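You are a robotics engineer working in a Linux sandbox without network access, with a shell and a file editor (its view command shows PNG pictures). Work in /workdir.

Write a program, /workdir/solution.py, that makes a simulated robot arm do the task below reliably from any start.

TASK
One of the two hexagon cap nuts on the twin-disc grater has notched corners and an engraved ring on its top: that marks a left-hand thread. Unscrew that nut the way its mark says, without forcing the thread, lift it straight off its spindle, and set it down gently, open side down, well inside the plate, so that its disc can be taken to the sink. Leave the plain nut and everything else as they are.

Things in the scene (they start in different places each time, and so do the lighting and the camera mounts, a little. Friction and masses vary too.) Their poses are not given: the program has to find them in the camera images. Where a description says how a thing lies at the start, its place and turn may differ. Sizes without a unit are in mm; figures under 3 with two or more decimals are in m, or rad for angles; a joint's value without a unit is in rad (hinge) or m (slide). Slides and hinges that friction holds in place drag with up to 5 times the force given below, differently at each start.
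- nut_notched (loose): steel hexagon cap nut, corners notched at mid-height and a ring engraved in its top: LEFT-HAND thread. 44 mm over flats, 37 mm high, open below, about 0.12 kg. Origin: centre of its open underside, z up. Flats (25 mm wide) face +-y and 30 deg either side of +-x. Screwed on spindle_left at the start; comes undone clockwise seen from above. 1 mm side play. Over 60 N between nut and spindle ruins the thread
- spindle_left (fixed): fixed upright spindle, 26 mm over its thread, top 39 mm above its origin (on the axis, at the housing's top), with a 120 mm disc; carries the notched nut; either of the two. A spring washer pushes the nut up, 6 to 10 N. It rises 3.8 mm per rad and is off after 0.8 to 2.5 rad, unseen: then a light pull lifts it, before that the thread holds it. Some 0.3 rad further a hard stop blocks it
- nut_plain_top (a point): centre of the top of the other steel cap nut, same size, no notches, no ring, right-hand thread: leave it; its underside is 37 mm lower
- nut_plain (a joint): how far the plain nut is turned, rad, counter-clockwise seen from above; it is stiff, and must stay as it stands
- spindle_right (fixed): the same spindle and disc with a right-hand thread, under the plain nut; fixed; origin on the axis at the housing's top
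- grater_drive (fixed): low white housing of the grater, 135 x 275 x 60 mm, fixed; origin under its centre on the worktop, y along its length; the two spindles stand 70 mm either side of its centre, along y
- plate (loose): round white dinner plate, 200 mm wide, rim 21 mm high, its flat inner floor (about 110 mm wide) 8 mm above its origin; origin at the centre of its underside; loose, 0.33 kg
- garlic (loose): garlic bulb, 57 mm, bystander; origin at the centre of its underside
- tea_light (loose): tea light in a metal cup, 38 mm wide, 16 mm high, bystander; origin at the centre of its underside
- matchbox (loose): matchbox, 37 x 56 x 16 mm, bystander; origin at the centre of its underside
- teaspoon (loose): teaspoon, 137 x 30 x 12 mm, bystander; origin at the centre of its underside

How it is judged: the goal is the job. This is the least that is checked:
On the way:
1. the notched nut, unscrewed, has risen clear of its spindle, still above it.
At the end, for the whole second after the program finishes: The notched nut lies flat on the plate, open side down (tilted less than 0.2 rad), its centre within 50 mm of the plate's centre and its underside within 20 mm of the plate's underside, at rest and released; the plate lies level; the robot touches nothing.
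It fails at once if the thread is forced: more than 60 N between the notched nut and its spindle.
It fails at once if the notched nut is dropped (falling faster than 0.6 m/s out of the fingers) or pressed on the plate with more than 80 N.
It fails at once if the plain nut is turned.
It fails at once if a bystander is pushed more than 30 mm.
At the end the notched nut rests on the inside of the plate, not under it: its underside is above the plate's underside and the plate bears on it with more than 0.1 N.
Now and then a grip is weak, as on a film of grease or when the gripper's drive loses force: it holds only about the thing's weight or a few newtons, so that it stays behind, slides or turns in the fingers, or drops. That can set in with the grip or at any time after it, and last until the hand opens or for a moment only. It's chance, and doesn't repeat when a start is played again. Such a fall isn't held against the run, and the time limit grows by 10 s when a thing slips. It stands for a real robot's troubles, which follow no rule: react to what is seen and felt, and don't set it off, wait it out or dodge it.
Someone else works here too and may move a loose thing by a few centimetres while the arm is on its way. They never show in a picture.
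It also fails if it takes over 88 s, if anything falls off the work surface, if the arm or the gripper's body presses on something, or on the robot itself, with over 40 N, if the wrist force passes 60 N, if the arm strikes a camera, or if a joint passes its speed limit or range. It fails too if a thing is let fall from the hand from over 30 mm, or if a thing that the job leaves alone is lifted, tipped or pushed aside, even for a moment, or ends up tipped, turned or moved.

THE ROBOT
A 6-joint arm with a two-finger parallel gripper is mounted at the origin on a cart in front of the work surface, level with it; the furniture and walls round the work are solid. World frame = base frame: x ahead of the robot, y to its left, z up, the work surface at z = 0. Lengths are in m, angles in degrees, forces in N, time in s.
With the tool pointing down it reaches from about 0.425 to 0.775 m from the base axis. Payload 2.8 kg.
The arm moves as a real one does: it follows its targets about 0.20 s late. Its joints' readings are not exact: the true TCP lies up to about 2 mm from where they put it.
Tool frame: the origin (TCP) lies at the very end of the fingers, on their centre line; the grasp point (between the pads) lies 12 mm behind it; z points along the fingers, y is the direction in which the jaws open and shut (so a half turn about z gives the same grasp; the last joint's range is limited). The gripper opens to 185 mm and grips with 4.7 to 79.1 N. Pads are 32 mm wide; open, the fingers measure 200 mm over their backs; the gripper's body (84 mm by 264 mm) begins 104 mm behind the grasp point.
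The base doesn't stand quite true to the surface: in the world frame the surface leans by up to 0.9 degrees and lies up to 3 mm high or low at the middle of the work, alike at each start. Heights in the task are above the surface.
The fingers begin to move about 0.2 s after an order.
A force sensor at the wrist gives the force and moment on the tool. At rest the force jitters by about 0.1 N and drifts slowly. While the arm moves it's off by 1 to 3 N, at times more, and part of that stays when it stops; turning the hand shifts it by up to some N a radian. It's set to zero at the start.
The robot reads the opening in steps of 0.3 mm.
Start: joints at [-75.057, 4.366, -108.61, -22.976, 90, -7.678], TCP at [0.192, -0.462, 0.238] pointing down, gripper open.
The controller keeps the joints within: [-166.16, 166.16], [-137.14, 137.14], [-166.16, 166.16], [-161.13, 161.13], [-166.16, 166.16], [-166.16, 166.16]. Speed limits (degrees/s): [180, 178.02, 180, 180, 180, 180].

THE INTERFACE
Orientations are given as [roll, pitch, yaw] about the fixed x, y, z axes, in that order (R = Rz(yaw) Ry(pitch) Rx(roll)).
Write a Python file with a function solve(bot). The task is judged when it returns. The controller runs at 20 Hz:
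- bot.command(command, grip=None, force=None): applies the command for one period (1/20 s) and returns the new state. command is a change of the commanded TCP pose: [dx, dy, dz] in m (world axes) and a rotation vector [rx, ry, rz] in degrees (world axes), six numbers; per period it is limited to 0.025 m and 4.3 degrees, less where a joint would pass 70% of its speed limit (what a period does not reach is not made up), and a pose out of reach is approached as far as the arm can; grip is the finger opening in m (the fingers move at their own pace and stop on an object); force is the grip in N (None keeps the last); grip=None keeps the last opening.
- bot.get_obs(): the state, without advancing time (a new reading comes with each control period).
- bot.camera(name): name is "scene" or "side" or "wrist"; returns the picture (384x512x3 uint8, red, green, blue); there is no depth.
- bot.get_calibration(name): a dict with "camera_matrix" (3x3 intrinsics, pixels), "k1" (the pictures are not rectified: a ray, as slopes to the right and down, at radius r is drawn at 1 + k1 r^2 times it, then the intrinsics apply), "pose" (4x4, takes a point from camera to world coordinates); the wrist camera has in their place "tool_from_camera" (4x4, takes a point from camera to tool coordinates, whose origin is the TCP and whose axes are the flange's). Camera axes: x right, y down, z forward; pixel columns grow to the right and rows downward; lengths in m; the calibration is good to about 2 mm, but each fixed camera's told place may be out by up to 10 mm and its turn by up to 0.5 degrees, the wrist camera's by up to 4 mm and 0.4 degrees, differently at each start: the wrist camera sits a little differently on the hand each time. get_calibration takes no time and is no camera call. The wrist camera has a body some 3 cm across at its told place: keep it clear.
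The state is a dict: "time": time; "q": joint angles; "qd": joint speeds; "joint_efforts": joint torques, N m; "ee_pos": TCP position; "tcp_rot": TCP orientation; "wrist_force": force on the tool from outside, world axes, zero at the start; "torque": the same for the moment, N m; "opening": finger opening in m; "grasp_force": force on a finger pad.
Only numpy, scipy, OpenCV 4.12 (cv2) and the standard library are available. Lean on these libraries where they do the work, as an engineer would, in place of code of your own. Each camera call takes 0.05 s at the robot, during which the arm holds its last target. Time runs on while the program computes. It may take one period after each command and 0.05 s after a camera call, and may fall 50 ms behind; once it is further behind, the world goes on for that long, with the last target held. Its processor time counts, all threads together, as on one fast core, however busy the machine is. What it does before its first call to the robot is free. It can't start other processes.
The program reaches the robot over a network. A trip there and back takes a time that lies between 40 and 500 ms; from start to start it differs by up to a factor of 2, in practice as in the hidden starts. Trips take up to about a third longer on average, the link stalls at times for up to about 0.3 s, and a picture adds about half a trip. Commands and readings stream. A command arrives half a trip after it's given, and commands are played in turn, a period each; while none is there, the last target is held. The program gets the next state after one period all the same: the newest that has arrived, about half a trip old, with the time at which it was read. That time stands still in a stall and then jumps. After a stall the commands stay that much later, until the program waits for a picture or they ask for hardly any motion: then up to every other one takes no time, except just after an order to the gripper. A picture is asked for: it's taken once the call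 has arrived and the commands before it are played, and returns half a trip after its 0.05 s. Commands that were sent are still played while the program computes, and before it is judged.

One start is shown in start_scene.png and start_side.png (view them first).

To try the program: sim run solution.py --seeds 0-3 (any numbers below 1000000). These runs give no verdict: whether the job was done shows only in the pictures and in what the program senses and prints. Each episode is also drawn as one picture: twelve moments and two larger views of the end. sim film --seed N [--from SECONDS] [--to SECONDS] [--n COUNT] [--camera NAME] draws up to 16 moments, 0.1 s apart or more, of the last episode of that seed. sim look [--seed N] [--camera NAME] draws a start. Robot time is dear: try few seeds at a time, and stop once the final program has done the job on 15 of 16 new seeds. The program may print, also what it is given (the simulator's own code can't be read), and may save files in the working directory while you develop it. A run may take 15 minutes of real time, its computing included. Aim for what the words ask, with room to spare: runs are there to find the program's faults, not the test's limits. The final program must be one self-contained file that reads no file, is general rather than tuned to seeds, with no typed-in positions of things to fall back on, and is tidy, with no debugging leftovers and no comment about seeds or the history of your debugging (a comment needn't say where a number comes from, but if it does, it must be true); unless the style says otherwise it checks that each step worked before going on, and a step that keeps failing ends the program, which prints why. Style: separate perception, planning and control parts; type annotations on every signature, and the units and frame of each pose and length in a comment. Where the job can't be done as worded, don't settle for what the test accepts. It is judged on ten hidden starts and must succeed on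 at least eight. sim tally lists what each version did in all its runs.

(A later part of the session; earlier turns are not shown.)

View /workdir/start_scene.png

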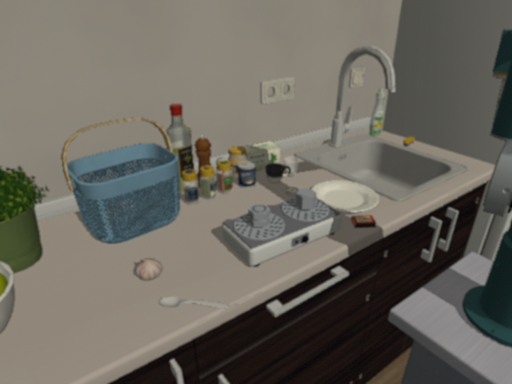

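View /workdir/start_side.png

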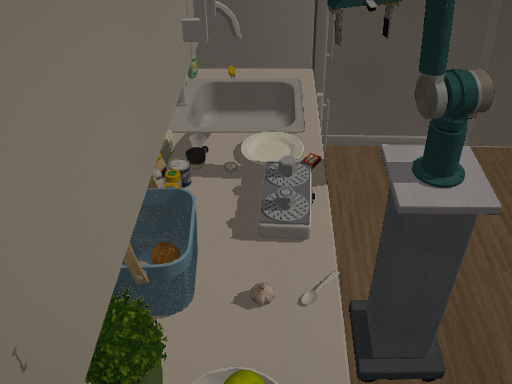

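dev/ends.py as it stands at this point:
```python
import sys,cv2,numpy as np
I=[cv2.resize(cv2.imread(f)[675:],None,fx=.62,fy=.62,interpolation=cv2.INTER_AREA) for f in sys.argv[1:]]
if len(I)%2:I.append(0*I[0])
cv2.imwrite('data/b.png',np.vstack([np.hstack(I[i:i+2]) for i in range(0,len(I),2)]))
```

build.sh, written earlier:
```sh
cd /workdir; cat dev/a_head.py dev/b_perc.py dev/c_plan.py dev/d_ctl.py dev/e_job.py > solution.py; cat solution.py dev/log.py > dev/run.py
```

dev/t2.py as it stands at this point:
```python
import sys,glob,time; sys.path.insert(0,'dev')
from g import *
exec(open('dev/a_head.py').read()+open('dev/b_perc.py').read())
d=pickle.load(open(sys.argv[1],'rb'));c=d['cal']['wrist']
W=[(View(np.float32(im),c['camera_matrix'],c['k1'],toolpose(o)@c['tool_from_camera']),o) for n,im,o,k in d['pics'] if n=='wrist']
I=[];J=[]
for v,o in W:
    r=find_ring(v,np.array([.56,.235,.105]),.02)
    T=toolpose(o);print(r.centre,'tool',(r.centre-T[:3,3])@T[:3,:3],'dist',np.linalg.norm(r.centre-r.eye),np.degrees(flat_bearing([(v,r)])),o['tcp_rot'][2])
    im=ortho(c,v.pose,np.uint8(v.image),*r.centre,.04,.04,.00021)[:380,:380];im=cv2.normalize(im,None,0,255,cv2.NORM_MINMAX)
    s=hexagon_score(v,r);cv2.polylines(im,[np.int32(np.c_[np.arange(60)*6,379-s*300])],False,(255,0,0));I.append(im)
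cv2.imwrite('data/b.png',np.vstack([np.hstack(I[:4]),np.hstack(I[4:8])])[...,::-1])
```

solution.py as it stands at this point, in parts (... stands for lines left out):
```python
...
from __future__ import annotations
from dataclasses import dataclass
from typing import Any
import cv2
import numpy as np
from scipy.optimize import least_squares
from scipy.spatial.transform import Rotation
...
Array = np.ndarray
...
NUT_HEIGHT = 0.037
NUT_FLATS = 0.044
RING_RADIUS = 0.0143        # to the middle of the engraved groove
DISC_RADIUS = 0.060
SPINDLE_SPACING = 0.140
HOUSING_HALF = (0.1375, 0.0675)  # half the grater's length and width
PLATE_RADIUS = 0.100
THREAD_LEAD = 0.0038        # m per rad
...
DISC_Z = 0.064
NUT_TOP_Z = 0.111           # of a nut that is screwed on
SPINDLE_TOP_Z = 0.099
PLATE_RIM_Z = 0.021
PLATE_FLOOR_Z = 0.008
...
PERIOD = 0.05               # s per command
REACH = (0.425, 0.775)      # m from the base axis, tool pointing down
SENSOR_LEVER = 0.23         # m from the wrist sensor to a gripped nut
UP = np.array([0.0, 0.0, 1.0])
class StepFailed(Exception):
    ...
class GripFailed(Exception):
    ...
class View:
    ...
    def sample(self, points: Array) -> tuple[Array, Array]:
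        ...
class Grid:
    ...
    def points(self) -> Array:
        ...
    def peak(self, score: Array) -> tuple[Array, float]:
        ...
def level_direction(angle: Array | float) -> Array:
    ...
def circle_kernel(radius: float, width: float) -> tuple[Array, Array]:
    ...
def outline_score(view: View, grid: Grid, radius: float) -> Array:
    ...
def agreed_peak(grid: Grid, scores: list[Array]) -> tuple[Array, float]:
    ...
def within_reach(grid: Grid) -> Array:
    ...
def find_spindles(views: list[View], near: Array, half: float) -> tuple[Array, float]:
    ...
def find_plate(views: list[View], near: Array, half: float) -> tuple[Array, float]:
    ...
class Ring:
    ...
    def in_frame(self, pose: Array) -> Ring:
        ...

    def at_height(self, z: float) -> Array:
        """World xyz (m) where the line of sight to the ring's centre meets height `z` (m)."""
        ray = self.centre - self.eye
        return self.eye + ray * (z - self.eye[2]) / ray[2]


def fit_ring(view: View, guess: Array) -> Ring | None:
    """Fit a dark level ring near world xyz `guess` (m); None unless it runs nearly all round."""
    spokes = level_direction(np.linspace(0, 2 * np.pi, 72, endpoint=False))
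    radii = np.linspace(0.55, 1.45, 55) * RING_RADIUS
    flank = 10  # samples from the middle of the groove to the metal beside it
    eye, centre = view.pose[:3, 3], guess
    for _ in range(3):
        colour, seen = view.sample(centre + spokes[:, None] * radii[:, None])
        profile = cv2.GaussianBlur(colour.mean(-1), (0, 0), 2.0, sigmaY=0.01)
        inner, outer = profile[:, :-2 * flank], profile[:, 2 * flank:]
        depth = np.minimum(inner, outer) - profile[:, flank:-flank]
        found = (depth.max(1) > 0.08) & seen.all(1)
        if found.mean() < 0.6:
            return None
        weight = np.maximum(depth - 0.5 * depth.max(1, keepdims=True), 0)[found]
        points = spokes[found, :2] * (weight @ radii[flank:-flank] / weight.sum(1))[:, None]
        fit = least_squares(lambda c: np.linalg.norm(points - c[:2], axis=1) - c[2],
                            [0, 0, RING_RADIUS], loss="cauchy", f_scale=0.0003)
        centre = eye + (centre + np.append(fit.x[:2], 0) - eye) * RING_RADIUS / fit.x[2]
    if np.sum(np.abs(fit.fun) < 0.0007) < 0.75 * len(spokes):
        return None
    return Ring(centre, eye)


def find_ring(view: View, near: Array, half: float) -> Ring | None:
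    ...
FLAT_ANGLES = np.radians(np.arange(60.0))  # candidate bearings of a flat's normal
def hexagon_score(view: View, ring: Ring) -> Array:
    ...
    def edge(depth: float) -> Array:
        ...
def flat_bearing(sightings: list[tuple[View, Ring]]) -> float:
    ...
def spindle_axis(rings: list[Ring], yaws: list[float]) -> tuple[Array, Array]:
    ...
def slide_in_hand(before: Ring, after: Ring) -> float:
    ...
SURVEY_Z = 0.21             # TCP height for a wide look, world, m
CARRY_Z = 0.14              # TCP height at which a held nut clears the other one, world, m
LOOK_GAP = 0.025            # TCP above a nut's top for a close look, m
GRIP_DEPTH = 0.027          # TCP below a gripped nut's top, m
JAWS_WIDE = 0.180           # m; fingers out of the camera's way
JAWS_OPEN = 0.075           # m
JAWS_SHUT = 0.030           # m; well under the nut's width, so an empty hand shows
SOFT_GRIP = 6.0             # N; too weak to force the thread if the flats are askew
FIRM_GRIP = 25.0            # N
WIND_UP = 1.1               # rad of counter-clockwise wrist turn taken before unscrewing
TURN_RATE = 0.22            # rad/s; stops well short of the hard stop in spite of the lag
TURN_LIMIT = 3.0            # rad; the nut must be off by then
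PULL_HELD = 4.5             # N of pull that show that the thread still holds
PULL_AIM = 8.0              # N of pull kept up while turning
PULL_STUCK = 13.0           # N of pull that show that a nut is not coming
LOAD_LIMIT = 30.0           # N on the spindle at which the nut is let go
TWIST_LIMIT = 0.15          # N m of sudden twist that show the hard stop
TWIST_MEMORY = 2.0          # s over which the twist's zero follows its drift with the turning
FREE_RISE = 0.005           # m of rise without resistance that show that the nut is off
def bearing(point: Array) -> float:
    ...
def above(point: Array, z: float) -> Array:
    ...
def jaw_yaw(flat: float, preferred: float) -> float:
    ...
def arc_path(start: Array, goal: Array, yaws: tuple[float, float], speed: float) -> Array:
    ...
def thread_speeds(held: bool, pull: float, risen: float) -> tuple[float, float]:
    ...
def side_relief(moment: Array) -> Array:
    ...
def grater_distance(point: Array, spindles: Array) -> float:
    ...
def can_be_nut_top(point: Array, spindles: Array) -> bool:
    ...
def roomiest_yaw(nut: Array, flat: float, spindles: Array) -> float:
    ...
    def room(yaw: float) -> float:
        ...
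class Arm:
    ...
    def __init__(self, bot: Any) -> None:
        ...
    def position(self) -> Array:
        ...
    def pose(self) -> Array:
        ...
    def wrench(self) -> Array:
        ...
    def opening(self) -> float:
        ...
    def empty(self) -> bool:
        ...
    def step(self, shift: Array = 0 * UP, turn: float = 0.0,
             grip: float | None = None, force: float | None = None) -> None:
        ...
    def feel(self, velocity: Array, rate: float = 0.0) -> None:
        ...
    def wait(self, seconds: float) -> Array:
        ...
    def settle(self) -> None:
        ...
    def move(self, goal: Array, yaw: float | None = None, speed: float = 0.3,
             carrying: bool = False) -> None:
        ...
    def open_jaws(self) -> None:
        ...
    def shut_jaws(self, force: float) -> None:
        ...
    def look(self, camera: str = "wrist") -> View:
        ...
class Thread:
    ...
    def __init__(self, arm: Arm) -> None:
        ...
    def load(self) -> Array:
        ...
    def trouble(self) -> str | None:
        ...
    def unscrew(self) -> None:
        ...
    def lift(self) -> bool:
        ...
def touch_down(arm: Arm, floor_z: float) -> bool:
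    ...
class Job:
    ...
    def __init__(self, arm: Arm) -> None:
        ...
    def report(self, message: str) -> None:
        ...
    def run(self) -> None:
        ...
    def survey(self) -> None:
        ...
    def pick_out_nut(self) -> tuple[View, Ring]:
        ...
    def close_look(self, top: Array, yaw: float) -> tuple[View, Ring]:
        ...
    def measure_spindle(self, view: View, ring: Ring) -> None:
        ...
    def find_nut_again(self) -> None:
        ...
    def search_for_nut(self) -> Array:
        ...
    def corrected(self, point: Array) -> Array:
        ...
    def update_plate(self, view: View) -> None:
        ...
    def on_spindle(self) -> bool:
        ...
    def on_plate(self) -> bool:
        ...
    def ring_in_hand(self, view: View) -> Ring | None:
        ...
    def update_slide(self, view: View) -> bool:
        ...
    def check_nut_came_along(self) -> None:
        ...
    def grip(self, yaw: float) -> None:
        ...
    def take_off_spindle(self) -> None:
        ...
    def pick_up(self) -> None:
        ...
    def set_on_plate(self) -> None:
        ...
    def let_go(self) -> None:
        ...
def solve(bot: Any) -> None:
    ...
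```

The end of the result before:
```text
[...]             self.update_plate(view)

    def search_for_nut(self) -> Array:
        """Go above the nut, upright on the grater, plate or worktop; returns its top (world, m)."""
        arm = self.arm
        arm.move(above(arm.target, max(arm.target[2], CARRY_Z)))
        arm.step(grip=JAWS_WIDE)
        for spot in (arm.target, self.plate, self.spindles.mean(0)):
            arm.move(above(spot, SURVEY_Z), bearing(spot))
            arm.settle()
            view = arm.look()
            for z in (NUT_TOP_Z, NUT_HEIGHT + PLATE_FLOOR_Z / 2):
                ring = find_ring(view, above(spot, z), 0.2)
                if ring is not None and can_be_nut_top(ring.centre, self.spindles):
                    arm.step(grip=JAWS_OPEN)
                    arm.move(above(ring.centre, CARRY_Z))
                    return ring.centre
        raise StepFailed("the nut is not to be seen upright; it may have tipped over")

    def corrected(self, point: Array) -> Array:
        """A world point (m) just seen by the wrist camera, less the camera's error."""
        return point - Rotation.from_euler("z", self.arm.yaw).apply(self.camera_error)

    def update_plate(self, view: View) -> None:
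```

```bash
cd /workdir; python3 - <<'E'
s=open('dev/b_perc.py').read()
a='''        fit = least_squares(lambda c: np.linalg.norm(points - c[:2], axis=1) - c[2],
                            [0, 0, RING_RADIUS], loss="cauchy", f_scale=0.0003)
'''
assert a in s
s=s.replace(a,'''        fit = least_squares(circle_misfit, [0, 0, RING_RADIUS], args=(points,),
                            loss="cauchy", f_scale=0.0003)
''')
s=s.replace('''def fit_ring(''','''def circle_misfit(circle: Array, points: Array) -> Array:
    """How far (m) each xy point lies outside the circle given as x, y, radius (m)."""
    return np.linalg.norm(points - circle[:2], axis=1) - circle[2]


def fit_ring(''')
open('dev/b_perc.py','w').write(s)
E
sh dev/build.sh; sim run solution.py --seeds 100-107
```

```text
seed 100: ran (41.36 s, 1.17 s of it while the program computed)
  peaks (forces smoothed over 0.04 s; joint_speed as a share of its limit): {'wrist_N': 12.89, 'joint_speed': 0.39}
  printed:
      0.3 s  grater and plate seen, scores 0.41, 0.71
      9.2 s  ringed nut's top at [0.5361 0.0899 0.112 ] m
     13.9 s  gripped, jaws at 44.0 mm
     24.7 s  off the thread after 1.30 rad
     38.0 s  touched down +3.5 mm from the expected height; slide in the fingers 0.1 mm
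     40.0 s  done: the nut stands 1 mm from the plate's centre
seed 101: ran (42.28 s, 1.24 s of it while the program computed)
  peaks (forces smoothed over 0.04 s; joint_speed as a share of its limit): {'wrist_N': 12.9, 'joint_speed': 0.39}
  printed:
      0.3 s  grater and plate seen, scores 0.40, 0.67
      9.6 s  ringed nut's top at [0.5473 0.0789 0.1124] m
     14.4 s  gripped, jaws at 44.0 mm
     26.2 s  off the thread after 1.54 rad
     39.0 s  touched down +5.1 mm from the expected height; slide in the fingers -0.3 mm
     41.0 s  done: the nut stands 2 mm from the plate's centre
seed 102: ran (42.29 s, 1.08 s of it while the program computed)
  peaks (forces smoothed over 0.04 s; joint_speed as a share of its limit): {'wrist_N': 12.73, 'joint_speed': 0.38}; upsets: ['plate was moved 26 mm at 2.8 s']
  printed:
      0.3 s  grater and plate seen, scores 0.32, 0.63
      9.1 s  ringed nut's top at [0.4331 0.1779 0.108 ] m
     14.0 s  gripped, jaws at 44.0 mm
     23.6 s  off the thread after 1.01 rad
     38.9 s  touched down -0.5 mm from the expected height; slide in the fingers -0.2 mm
     41.0 s  done: the nut stands 1 mm from the plate's centre
seed 103: ran (49.73 s, 1.21 s of it while the program computed)
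  peaks (forces smoothed over 0.04 s; joint_speed as a share of its limit): {'wrist_N': 12.63, 'joint_speed': 0.39}; upsets: ['plate was moved 18 mm at 2.9 s']
  printed:
      0.2 s  grater and plate seen, scores 0.38, 0.79
      9.4 s  ringed nut's top at [0.5761 0.1266 0.1106] m
     14.3 s  gripped, jaws at 44.0 mm
     14.3 s  the grip lost its force; looking for the nut again
     21.0 s  gripped, jaws at 44.0 mm
     32.9 s  off the thread after 1.57 rad
     46.4 s  touched down +3.9 mm from the expected height; slide in the fingers 0.2 mm
     48.4 s  done: the nut stands 3 mm from the plate's centre
seed 104: ran (41.43 s, 0.69 s of it while the program computed)
  peaks (forces smoothed over 0.04 s; joint_speed as a share of its limit): {'wrist_N': 13.59, 'joint_speed': 0.39}
  printed:
      0.3 s  grater and plate seen, scores 0.31, 0.73
      8.6 s  ringed nut's top at [0.5164 0.2793 0.111 ] m
     13.4 s  gripped, jaws at 44.0 mm
     23.6 s  off the thread after 1.07 rad
     38.2 s  touched down +3.4 mm from the expected height; slide in the fingers -0.0 mm
     40.1 s  done: the nut stands 2 mm from the plate's centre
seed 105: ran (52.98 s, 1.02 s of it while the program computed)
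  peaks (forces smoothed over 0.04 s; joint_speed as a share of its limit): {'wrist_N': 13.97, 'joint_speed': 0.38}; upsets: ['plate was moved 29 mm at 40.6 s']
  printed:
      0.4 s  grater and plate seen, scores 0.39, 0.75
      9.0 s  ringed nut's top at [0.5374 0.2803 0.1073] m
     13.9 s  gripped, jaws at 44.0 mm
     13.9 s  the grip lost its force; looking for the nut again
     20.4 s  gripped, jaws at 44.0 mm
     35.1 s  off the thread after 1.97 rad
     49.8 s  touched down +3.2 mm from the expected height; slide in the fingers 0.2 mm
     51.7 s  done: the nut stands 3 mm from the plate's centre
seed 106: ran (40.39 s, 0.63 s of it while the program computed)
  peaks (forces smoothed over 0.04 s; joint_speed as a share of its limit): {'wrist_N': 13.66, 'joint_speed': 0.39}
  printed:
      0.3 s  grater and plate seen, scores 0.38, 0.62
      9.4 s  ringed nut's top at [0.5409 0.1566 0.115 ] m
     14.2 s  gripped, jaws at 44.0 mm
     23.6 s  off the thread after 0.83 rad
     37.0 s  touched down +4.9 mm from the expected height; slide in the fingers 0.1 mm
     39.1 s  done: the nut stands 3 mm from the plate's centre
seed 107: ran (47.85 s, 0.72 s of it while the program computed)
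  peaks (forces smoothed over 0.04 s; joint_speed as a share of its limit): {'wrist_N': 13.12, 'joint_speed': 0.39}
  printed:
      0.3 s  grater and plate seen, scores 0.49, 0.75
      9.0 s  ringed nut's top at [0.458  0.2844 0.1051] m
     14.0 s  gripped, jaws at 44.0 mm
     29.1 s  off the thread after 2.18 rad
     44.5 s  touched down +1.4 mm from the expected height; slide in the fingers -0.1 mm
     46.5 s  done: the nut stands 2 mm from the plate's centre
seed 100 drawn, picture: /workdir/pics/film_27_100.png
seed 101 drawn, picture: /workdir/pics/film_27_101.png
seed 102 drawn, picture: /workdir/pics/film_27_102.png
seed 103 drawn, picture: /workdir/pics/film_27_103.png
seed 104 drawn, picture: /workdir/pics/film_27_104.png
seed 105 drawn, picture: /workdir/pics/film_27_105.png
seed 106 drawn, picture: /workdir/pics/film_27_106.png
seed 107 drawn, picture: /workdir/pics/film_27_107.png
8 run
```

```bash
cd /workdir; python3 dev/ends.py pics/film_27_*.png; cp data/b.png data/e1.png; sim run solution.py --seeds 108-115; python3 dev/ends.py $(ls pics/film_*_{108,109,110,111,112,113,114,115}.png); sim tally
```

View /workdir/data/e1.png

View /workdir/data/b.png

```text
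seed 108: ran (49.48 s, 0.53 s of it while the program computed)
  peaks (forces smoothed over 0.04 s; joint_speed as a share of its limit): {'wrist_N': 12.22, 'joint_speed': 0.39}; upsets: ['plate was moved 27 mm at 2.3 s']
  printed:
      0.2 s  grater and plate seen, scores 0.35, 0.74
      8.4 s  ringed nut's top at [0.4484 0.3186 0.1074] m
     13.3 s  gripped, jaws at 44.0 mm
     13.3 s  the grip lost its force; looking for the nut again
     19.8 s  gripped, jaws at 44.0 mm
     31.9 s  off the thread after 1.62 rad
     46.3 s  touched down +4.0 mm from the expected height; slide in the fingers -0.0 mm
     48.2 s  done: the nut stands 1 mm from the plate's centre
seed 109: ran (41.11 s, 0.57 s of it while the program computed)
  peaks (forces smoothed over 0.04 s; joint_speed as a share of its limit): {'wrist_N': 12.99, 'joint_speed': 0.39}
  printed:
      0.4 s  grater and plate seen, scores 0.54, 0.76
      8.8 s  ringed nut's top at [0.5265 0.1479 0.1115] m
     13.6 s  gripped, jaws at 44.0 mm
     23.9 s  off the thread after 1.18 rad
     37.8 s  touched down +2.6 mm from the expected height; slide in the fingers 0.3 mm
     39.8 s  done: the nut stands 2 mm from the plate's centre
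seed 110: ran (47.56 s, 0.58 s of it while the program computed)
  peaks (forces smoothed over 0.04 s; joint_speed as a share of its limit): {'wrist_N': 13.43, 'joint_speed': 0.39}
  printed:
      0.3 s  grater and plate seen, scores 0.26, 0.55
      8.9 s  ringed nut's top at [0.5149 0.3499 0.108 ] m
     13.7 s  gripped, jaws at 44.0 mm
     29.7 s  off the thread after 2.26 rad
     44.2 s  touched down +5.8 mm from the expected height; slide in the fingers -0.2 mm
     46.2 s  done: the nut stands 3 mm from the plate's centre
seed 111: ran (60.6 s, 0.53 s of it while the program computed)
  peaks (forces smoothed over 0.04 s; joint_speed as a share of its limit): {'wrist_N': 12.59, 'joint_speed': 0.39}
  printed:
      0.3 s  grater and plate seen, scores 0.44, 0.71
      8.5 s  ringed nut's top at [0.4913 0.1454 0.1096] m
     13.6 s  gripped, jaws at 44.0 mm
     13.6 s  the grip lost its force; looking for the nut again
     20.2 s  gripped, jaws at 44.0 mm
     24.4 s  the nut slid in the fingers; looking for the nut again
     31.2 s  gripped, jaws at 44.0 mm
     43.7 s  off the thread after 1.67 rad
     57.3 s  touched down +4.1 mm from the expected height; slide in the fingers -0.1 mm
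     59.3 s  done: the nut stands 1 mm from the plate's centre
seed 112: ran (42.18 s, 0.65 s of it while the program computed)
  peaks (forces smoothed over 0.04 s; joint_speed as a share of its limit): {'wrist_N': 13.58, 'joint_speed': 0.39}
  printed:
      0.3 s  grater and plate seen, scores 0.40, 0.71
      8.8 s  ringed nut's top at [0.5429 0.3288 0.1122] m
     13.6 s  gripped, jaws at 44.0 mm
     23.7 s  off the thread after 0.91 rad
     38.8 s  touched down +4.2 mm from the expected height; slide in the fingers -0.1 mm
     40.8 s  done: the nut stands 1 mm from the plate's centre
seed 113: ran (44.48 s, 0.36 s of it while the program computed)
  peaks (forces smoothed over 0.04 s; joint_speed as a share of its limit): {'wrist_N': 12.75, 'joint_speed': 0.39}
  printed:
      0.3 s  grater and plate seen, scores 0.43, 0.79
      8.8 s  ringed nut's top at [0.5414 0.141  0.1089] m
     13.7 s  gripped, jaws at 44.0 mm
     27.4 s  off the thread after 1.93 rad
     41.2 s  touched down +2.6 mm from the expected height; slide in the fingers 0.1 mm
     43.1 s  done: the nut stands 2 mm from the plate's centre
seed 114: ran (43.23 s, 0.71 s of it while the program computed)
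  peaks (forces smoothed over 0.04 s; joint_speed as a share of its limit): {'wrist_N': 12.82, 'joint_speed': 0.39}
  printed:
      0.3 s  grater and plate seen, scores 0.40, 0.81
      9.3 s  ringed nut's top at [0.5079 0.1773 0.1085] m
     14.2 s  gripped, jaws at 44.0 mm
     25.1 s  off the thread after 1.33 rad
     40.0 s  touched down +1.0 mm from the expected height; slide in the fingers 0.1 mm
     41.9 s  done: the nut stands 1 mm from the plate's centre
seed 115: ran (46.17 s, 0.59 s of it while the program computed)
  peaks (forces smoothed over 0.04 s; joint_speed as a share of its limit): {'wrist_N': 13.05, 'joint_speed': 0.44}
  printed:
      0.3 s  grater and plate seen, scores 0.39, 0.71
      8.8 s  ringed nut's top at [0.4876 0.2461 0.1044] m
     13.9 s  gripped, jaws at 44.0 mm
     26.5 s  off the thread after 1.65 rad
     42.8 s  touched down -1.8 mm from the expected height; slide in the fingers 0.4 mm
     44.8 s  done: the nut stands 2 mm from the plate's centre
seed 108 drawn, picture: /workdir/pics/film_35_108.png
seed 109 drawn, picture: /workdir/pics/film_35_109.png
seed 110 drawn, picture: /workdir/pics/film_35_110.png
seed 111 drawn, picture: /workdir/pics/film_35_111.png
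seed 112 drawn, picture: /workdir/pics/film_35_112.png
seed 113 drawn, picture: /workdir/pics/film_35_113.png
seed 114 drawn, picture: /workdir/pics/film_35_114.png
seed 115 drawn, picture: /workdir/pics/film_35_115.png
8 run
version 1, dev/p0.py: 1 runs, on seeds 0; peak wrist force 0 N, highest fall 0 mm, largest shift of a thing to be left alone 0 mm
version 2, dev/p1.py: 4 runs, on seeds 0-3; peak wrist force 1 N, highest fall 0 mm, largest shift of a thing to be left alone 0 mm
version 3, dev/run.py: 1 runs, on seeds 0; peak wrist force 22 N, highest fall 0 mm, largest shift of a thing to be left alone 0 mm
version 4, dev/run.py: 2 runs, on seeds 0-1; peak wrist force 14 N, highest fall 0 mm, largest shift of a thing to be left alone 0 mm
version 5, dev/run.py: 6 runs, on seeds 2-7; peak wrist force 14 N, highest fall 0 mm, largest shift of a thing to be left alone 0 mm
version 6, dev/i1.py: 1 runs, on seeds 5; peak wrist force 14 N, highest fall 46 mm, largest shift of a thing to be left alone 1 mm
version 7, dev/i2.py: 1 runs, on seeds 0; peak wrist force 13 N, highest fall 2 mm, largest shift of a thing to be left alone 0 mm
version 8, dev/i3.py: 1 runs, on seeds 2; peak wrist force 12 N, highest fall 0 mm, largest shift of a thing to be left alone 0 mm
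version 9, dev/i1.py: 1 runs, on seeds 4; peak wrist force 14 N, highest fall 657 mm, largest shift of a thing to be left alone 1023 mm
version 10, dev/i4.py: 1 runs, on seeds 5; peak wrist force 13 N, highest fall 0 mm, largest shift of a thing to be left alone 0 mm
version 11, solution.py as it stands: 16 runs, on seeds 100-115; peak wrist force 14 N, highest fall 0 mm, largest shift of a thing to be left alone 0 mm
```

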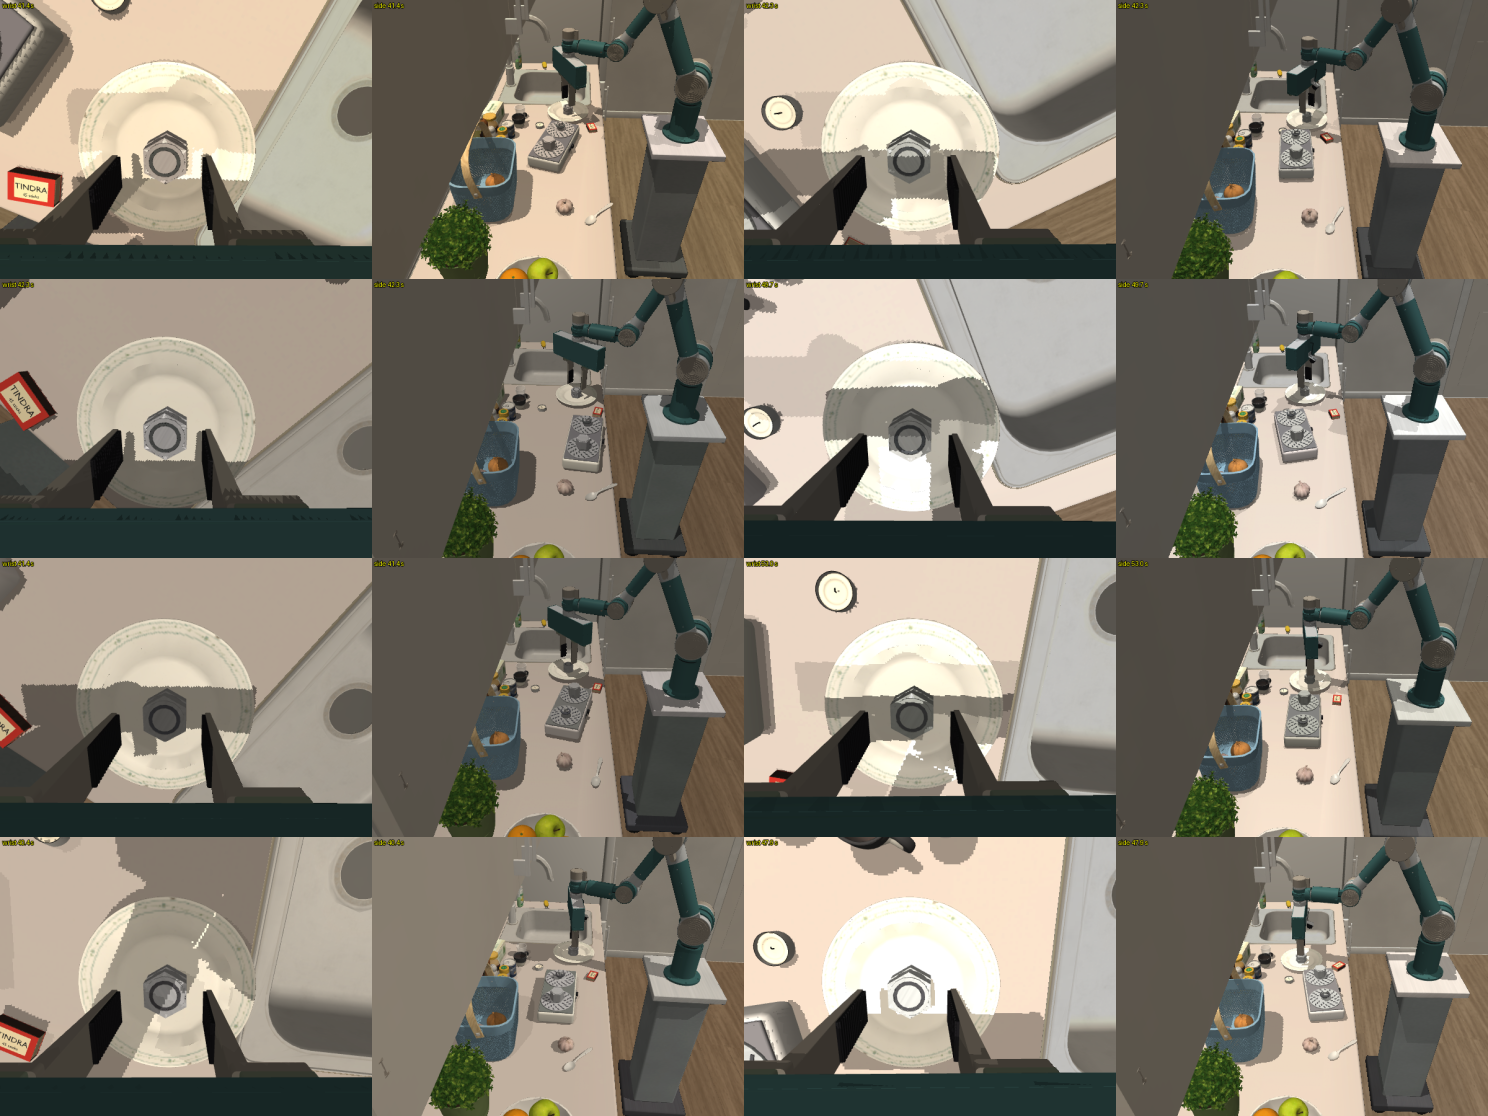

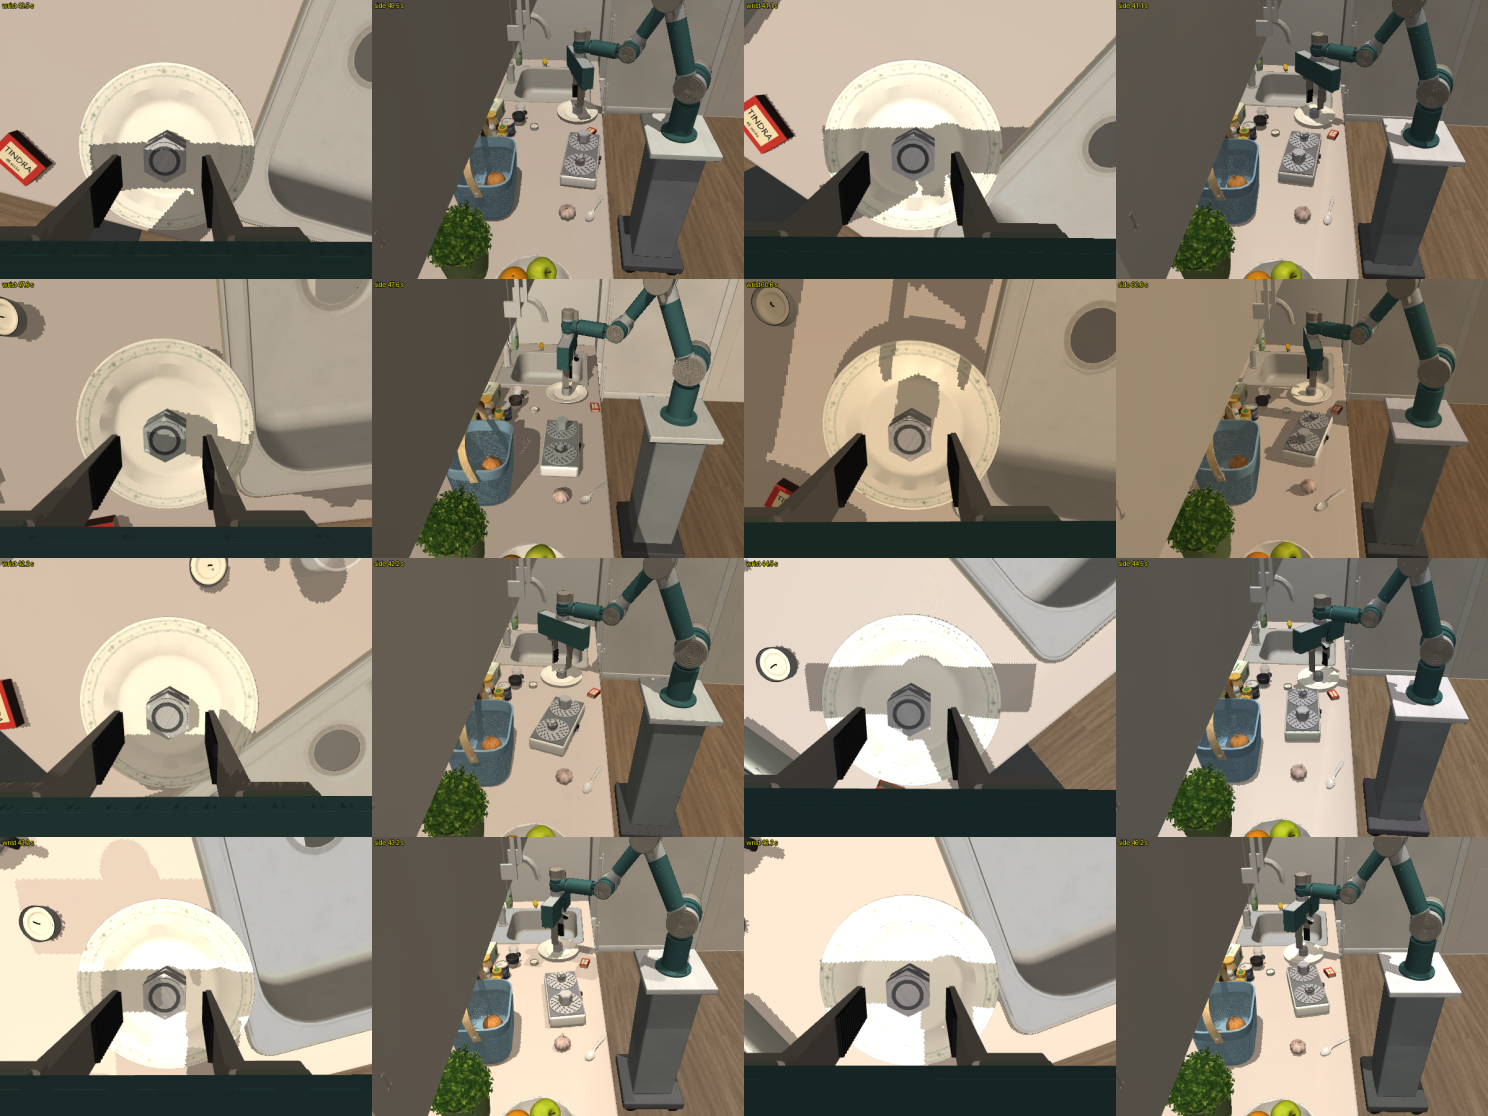

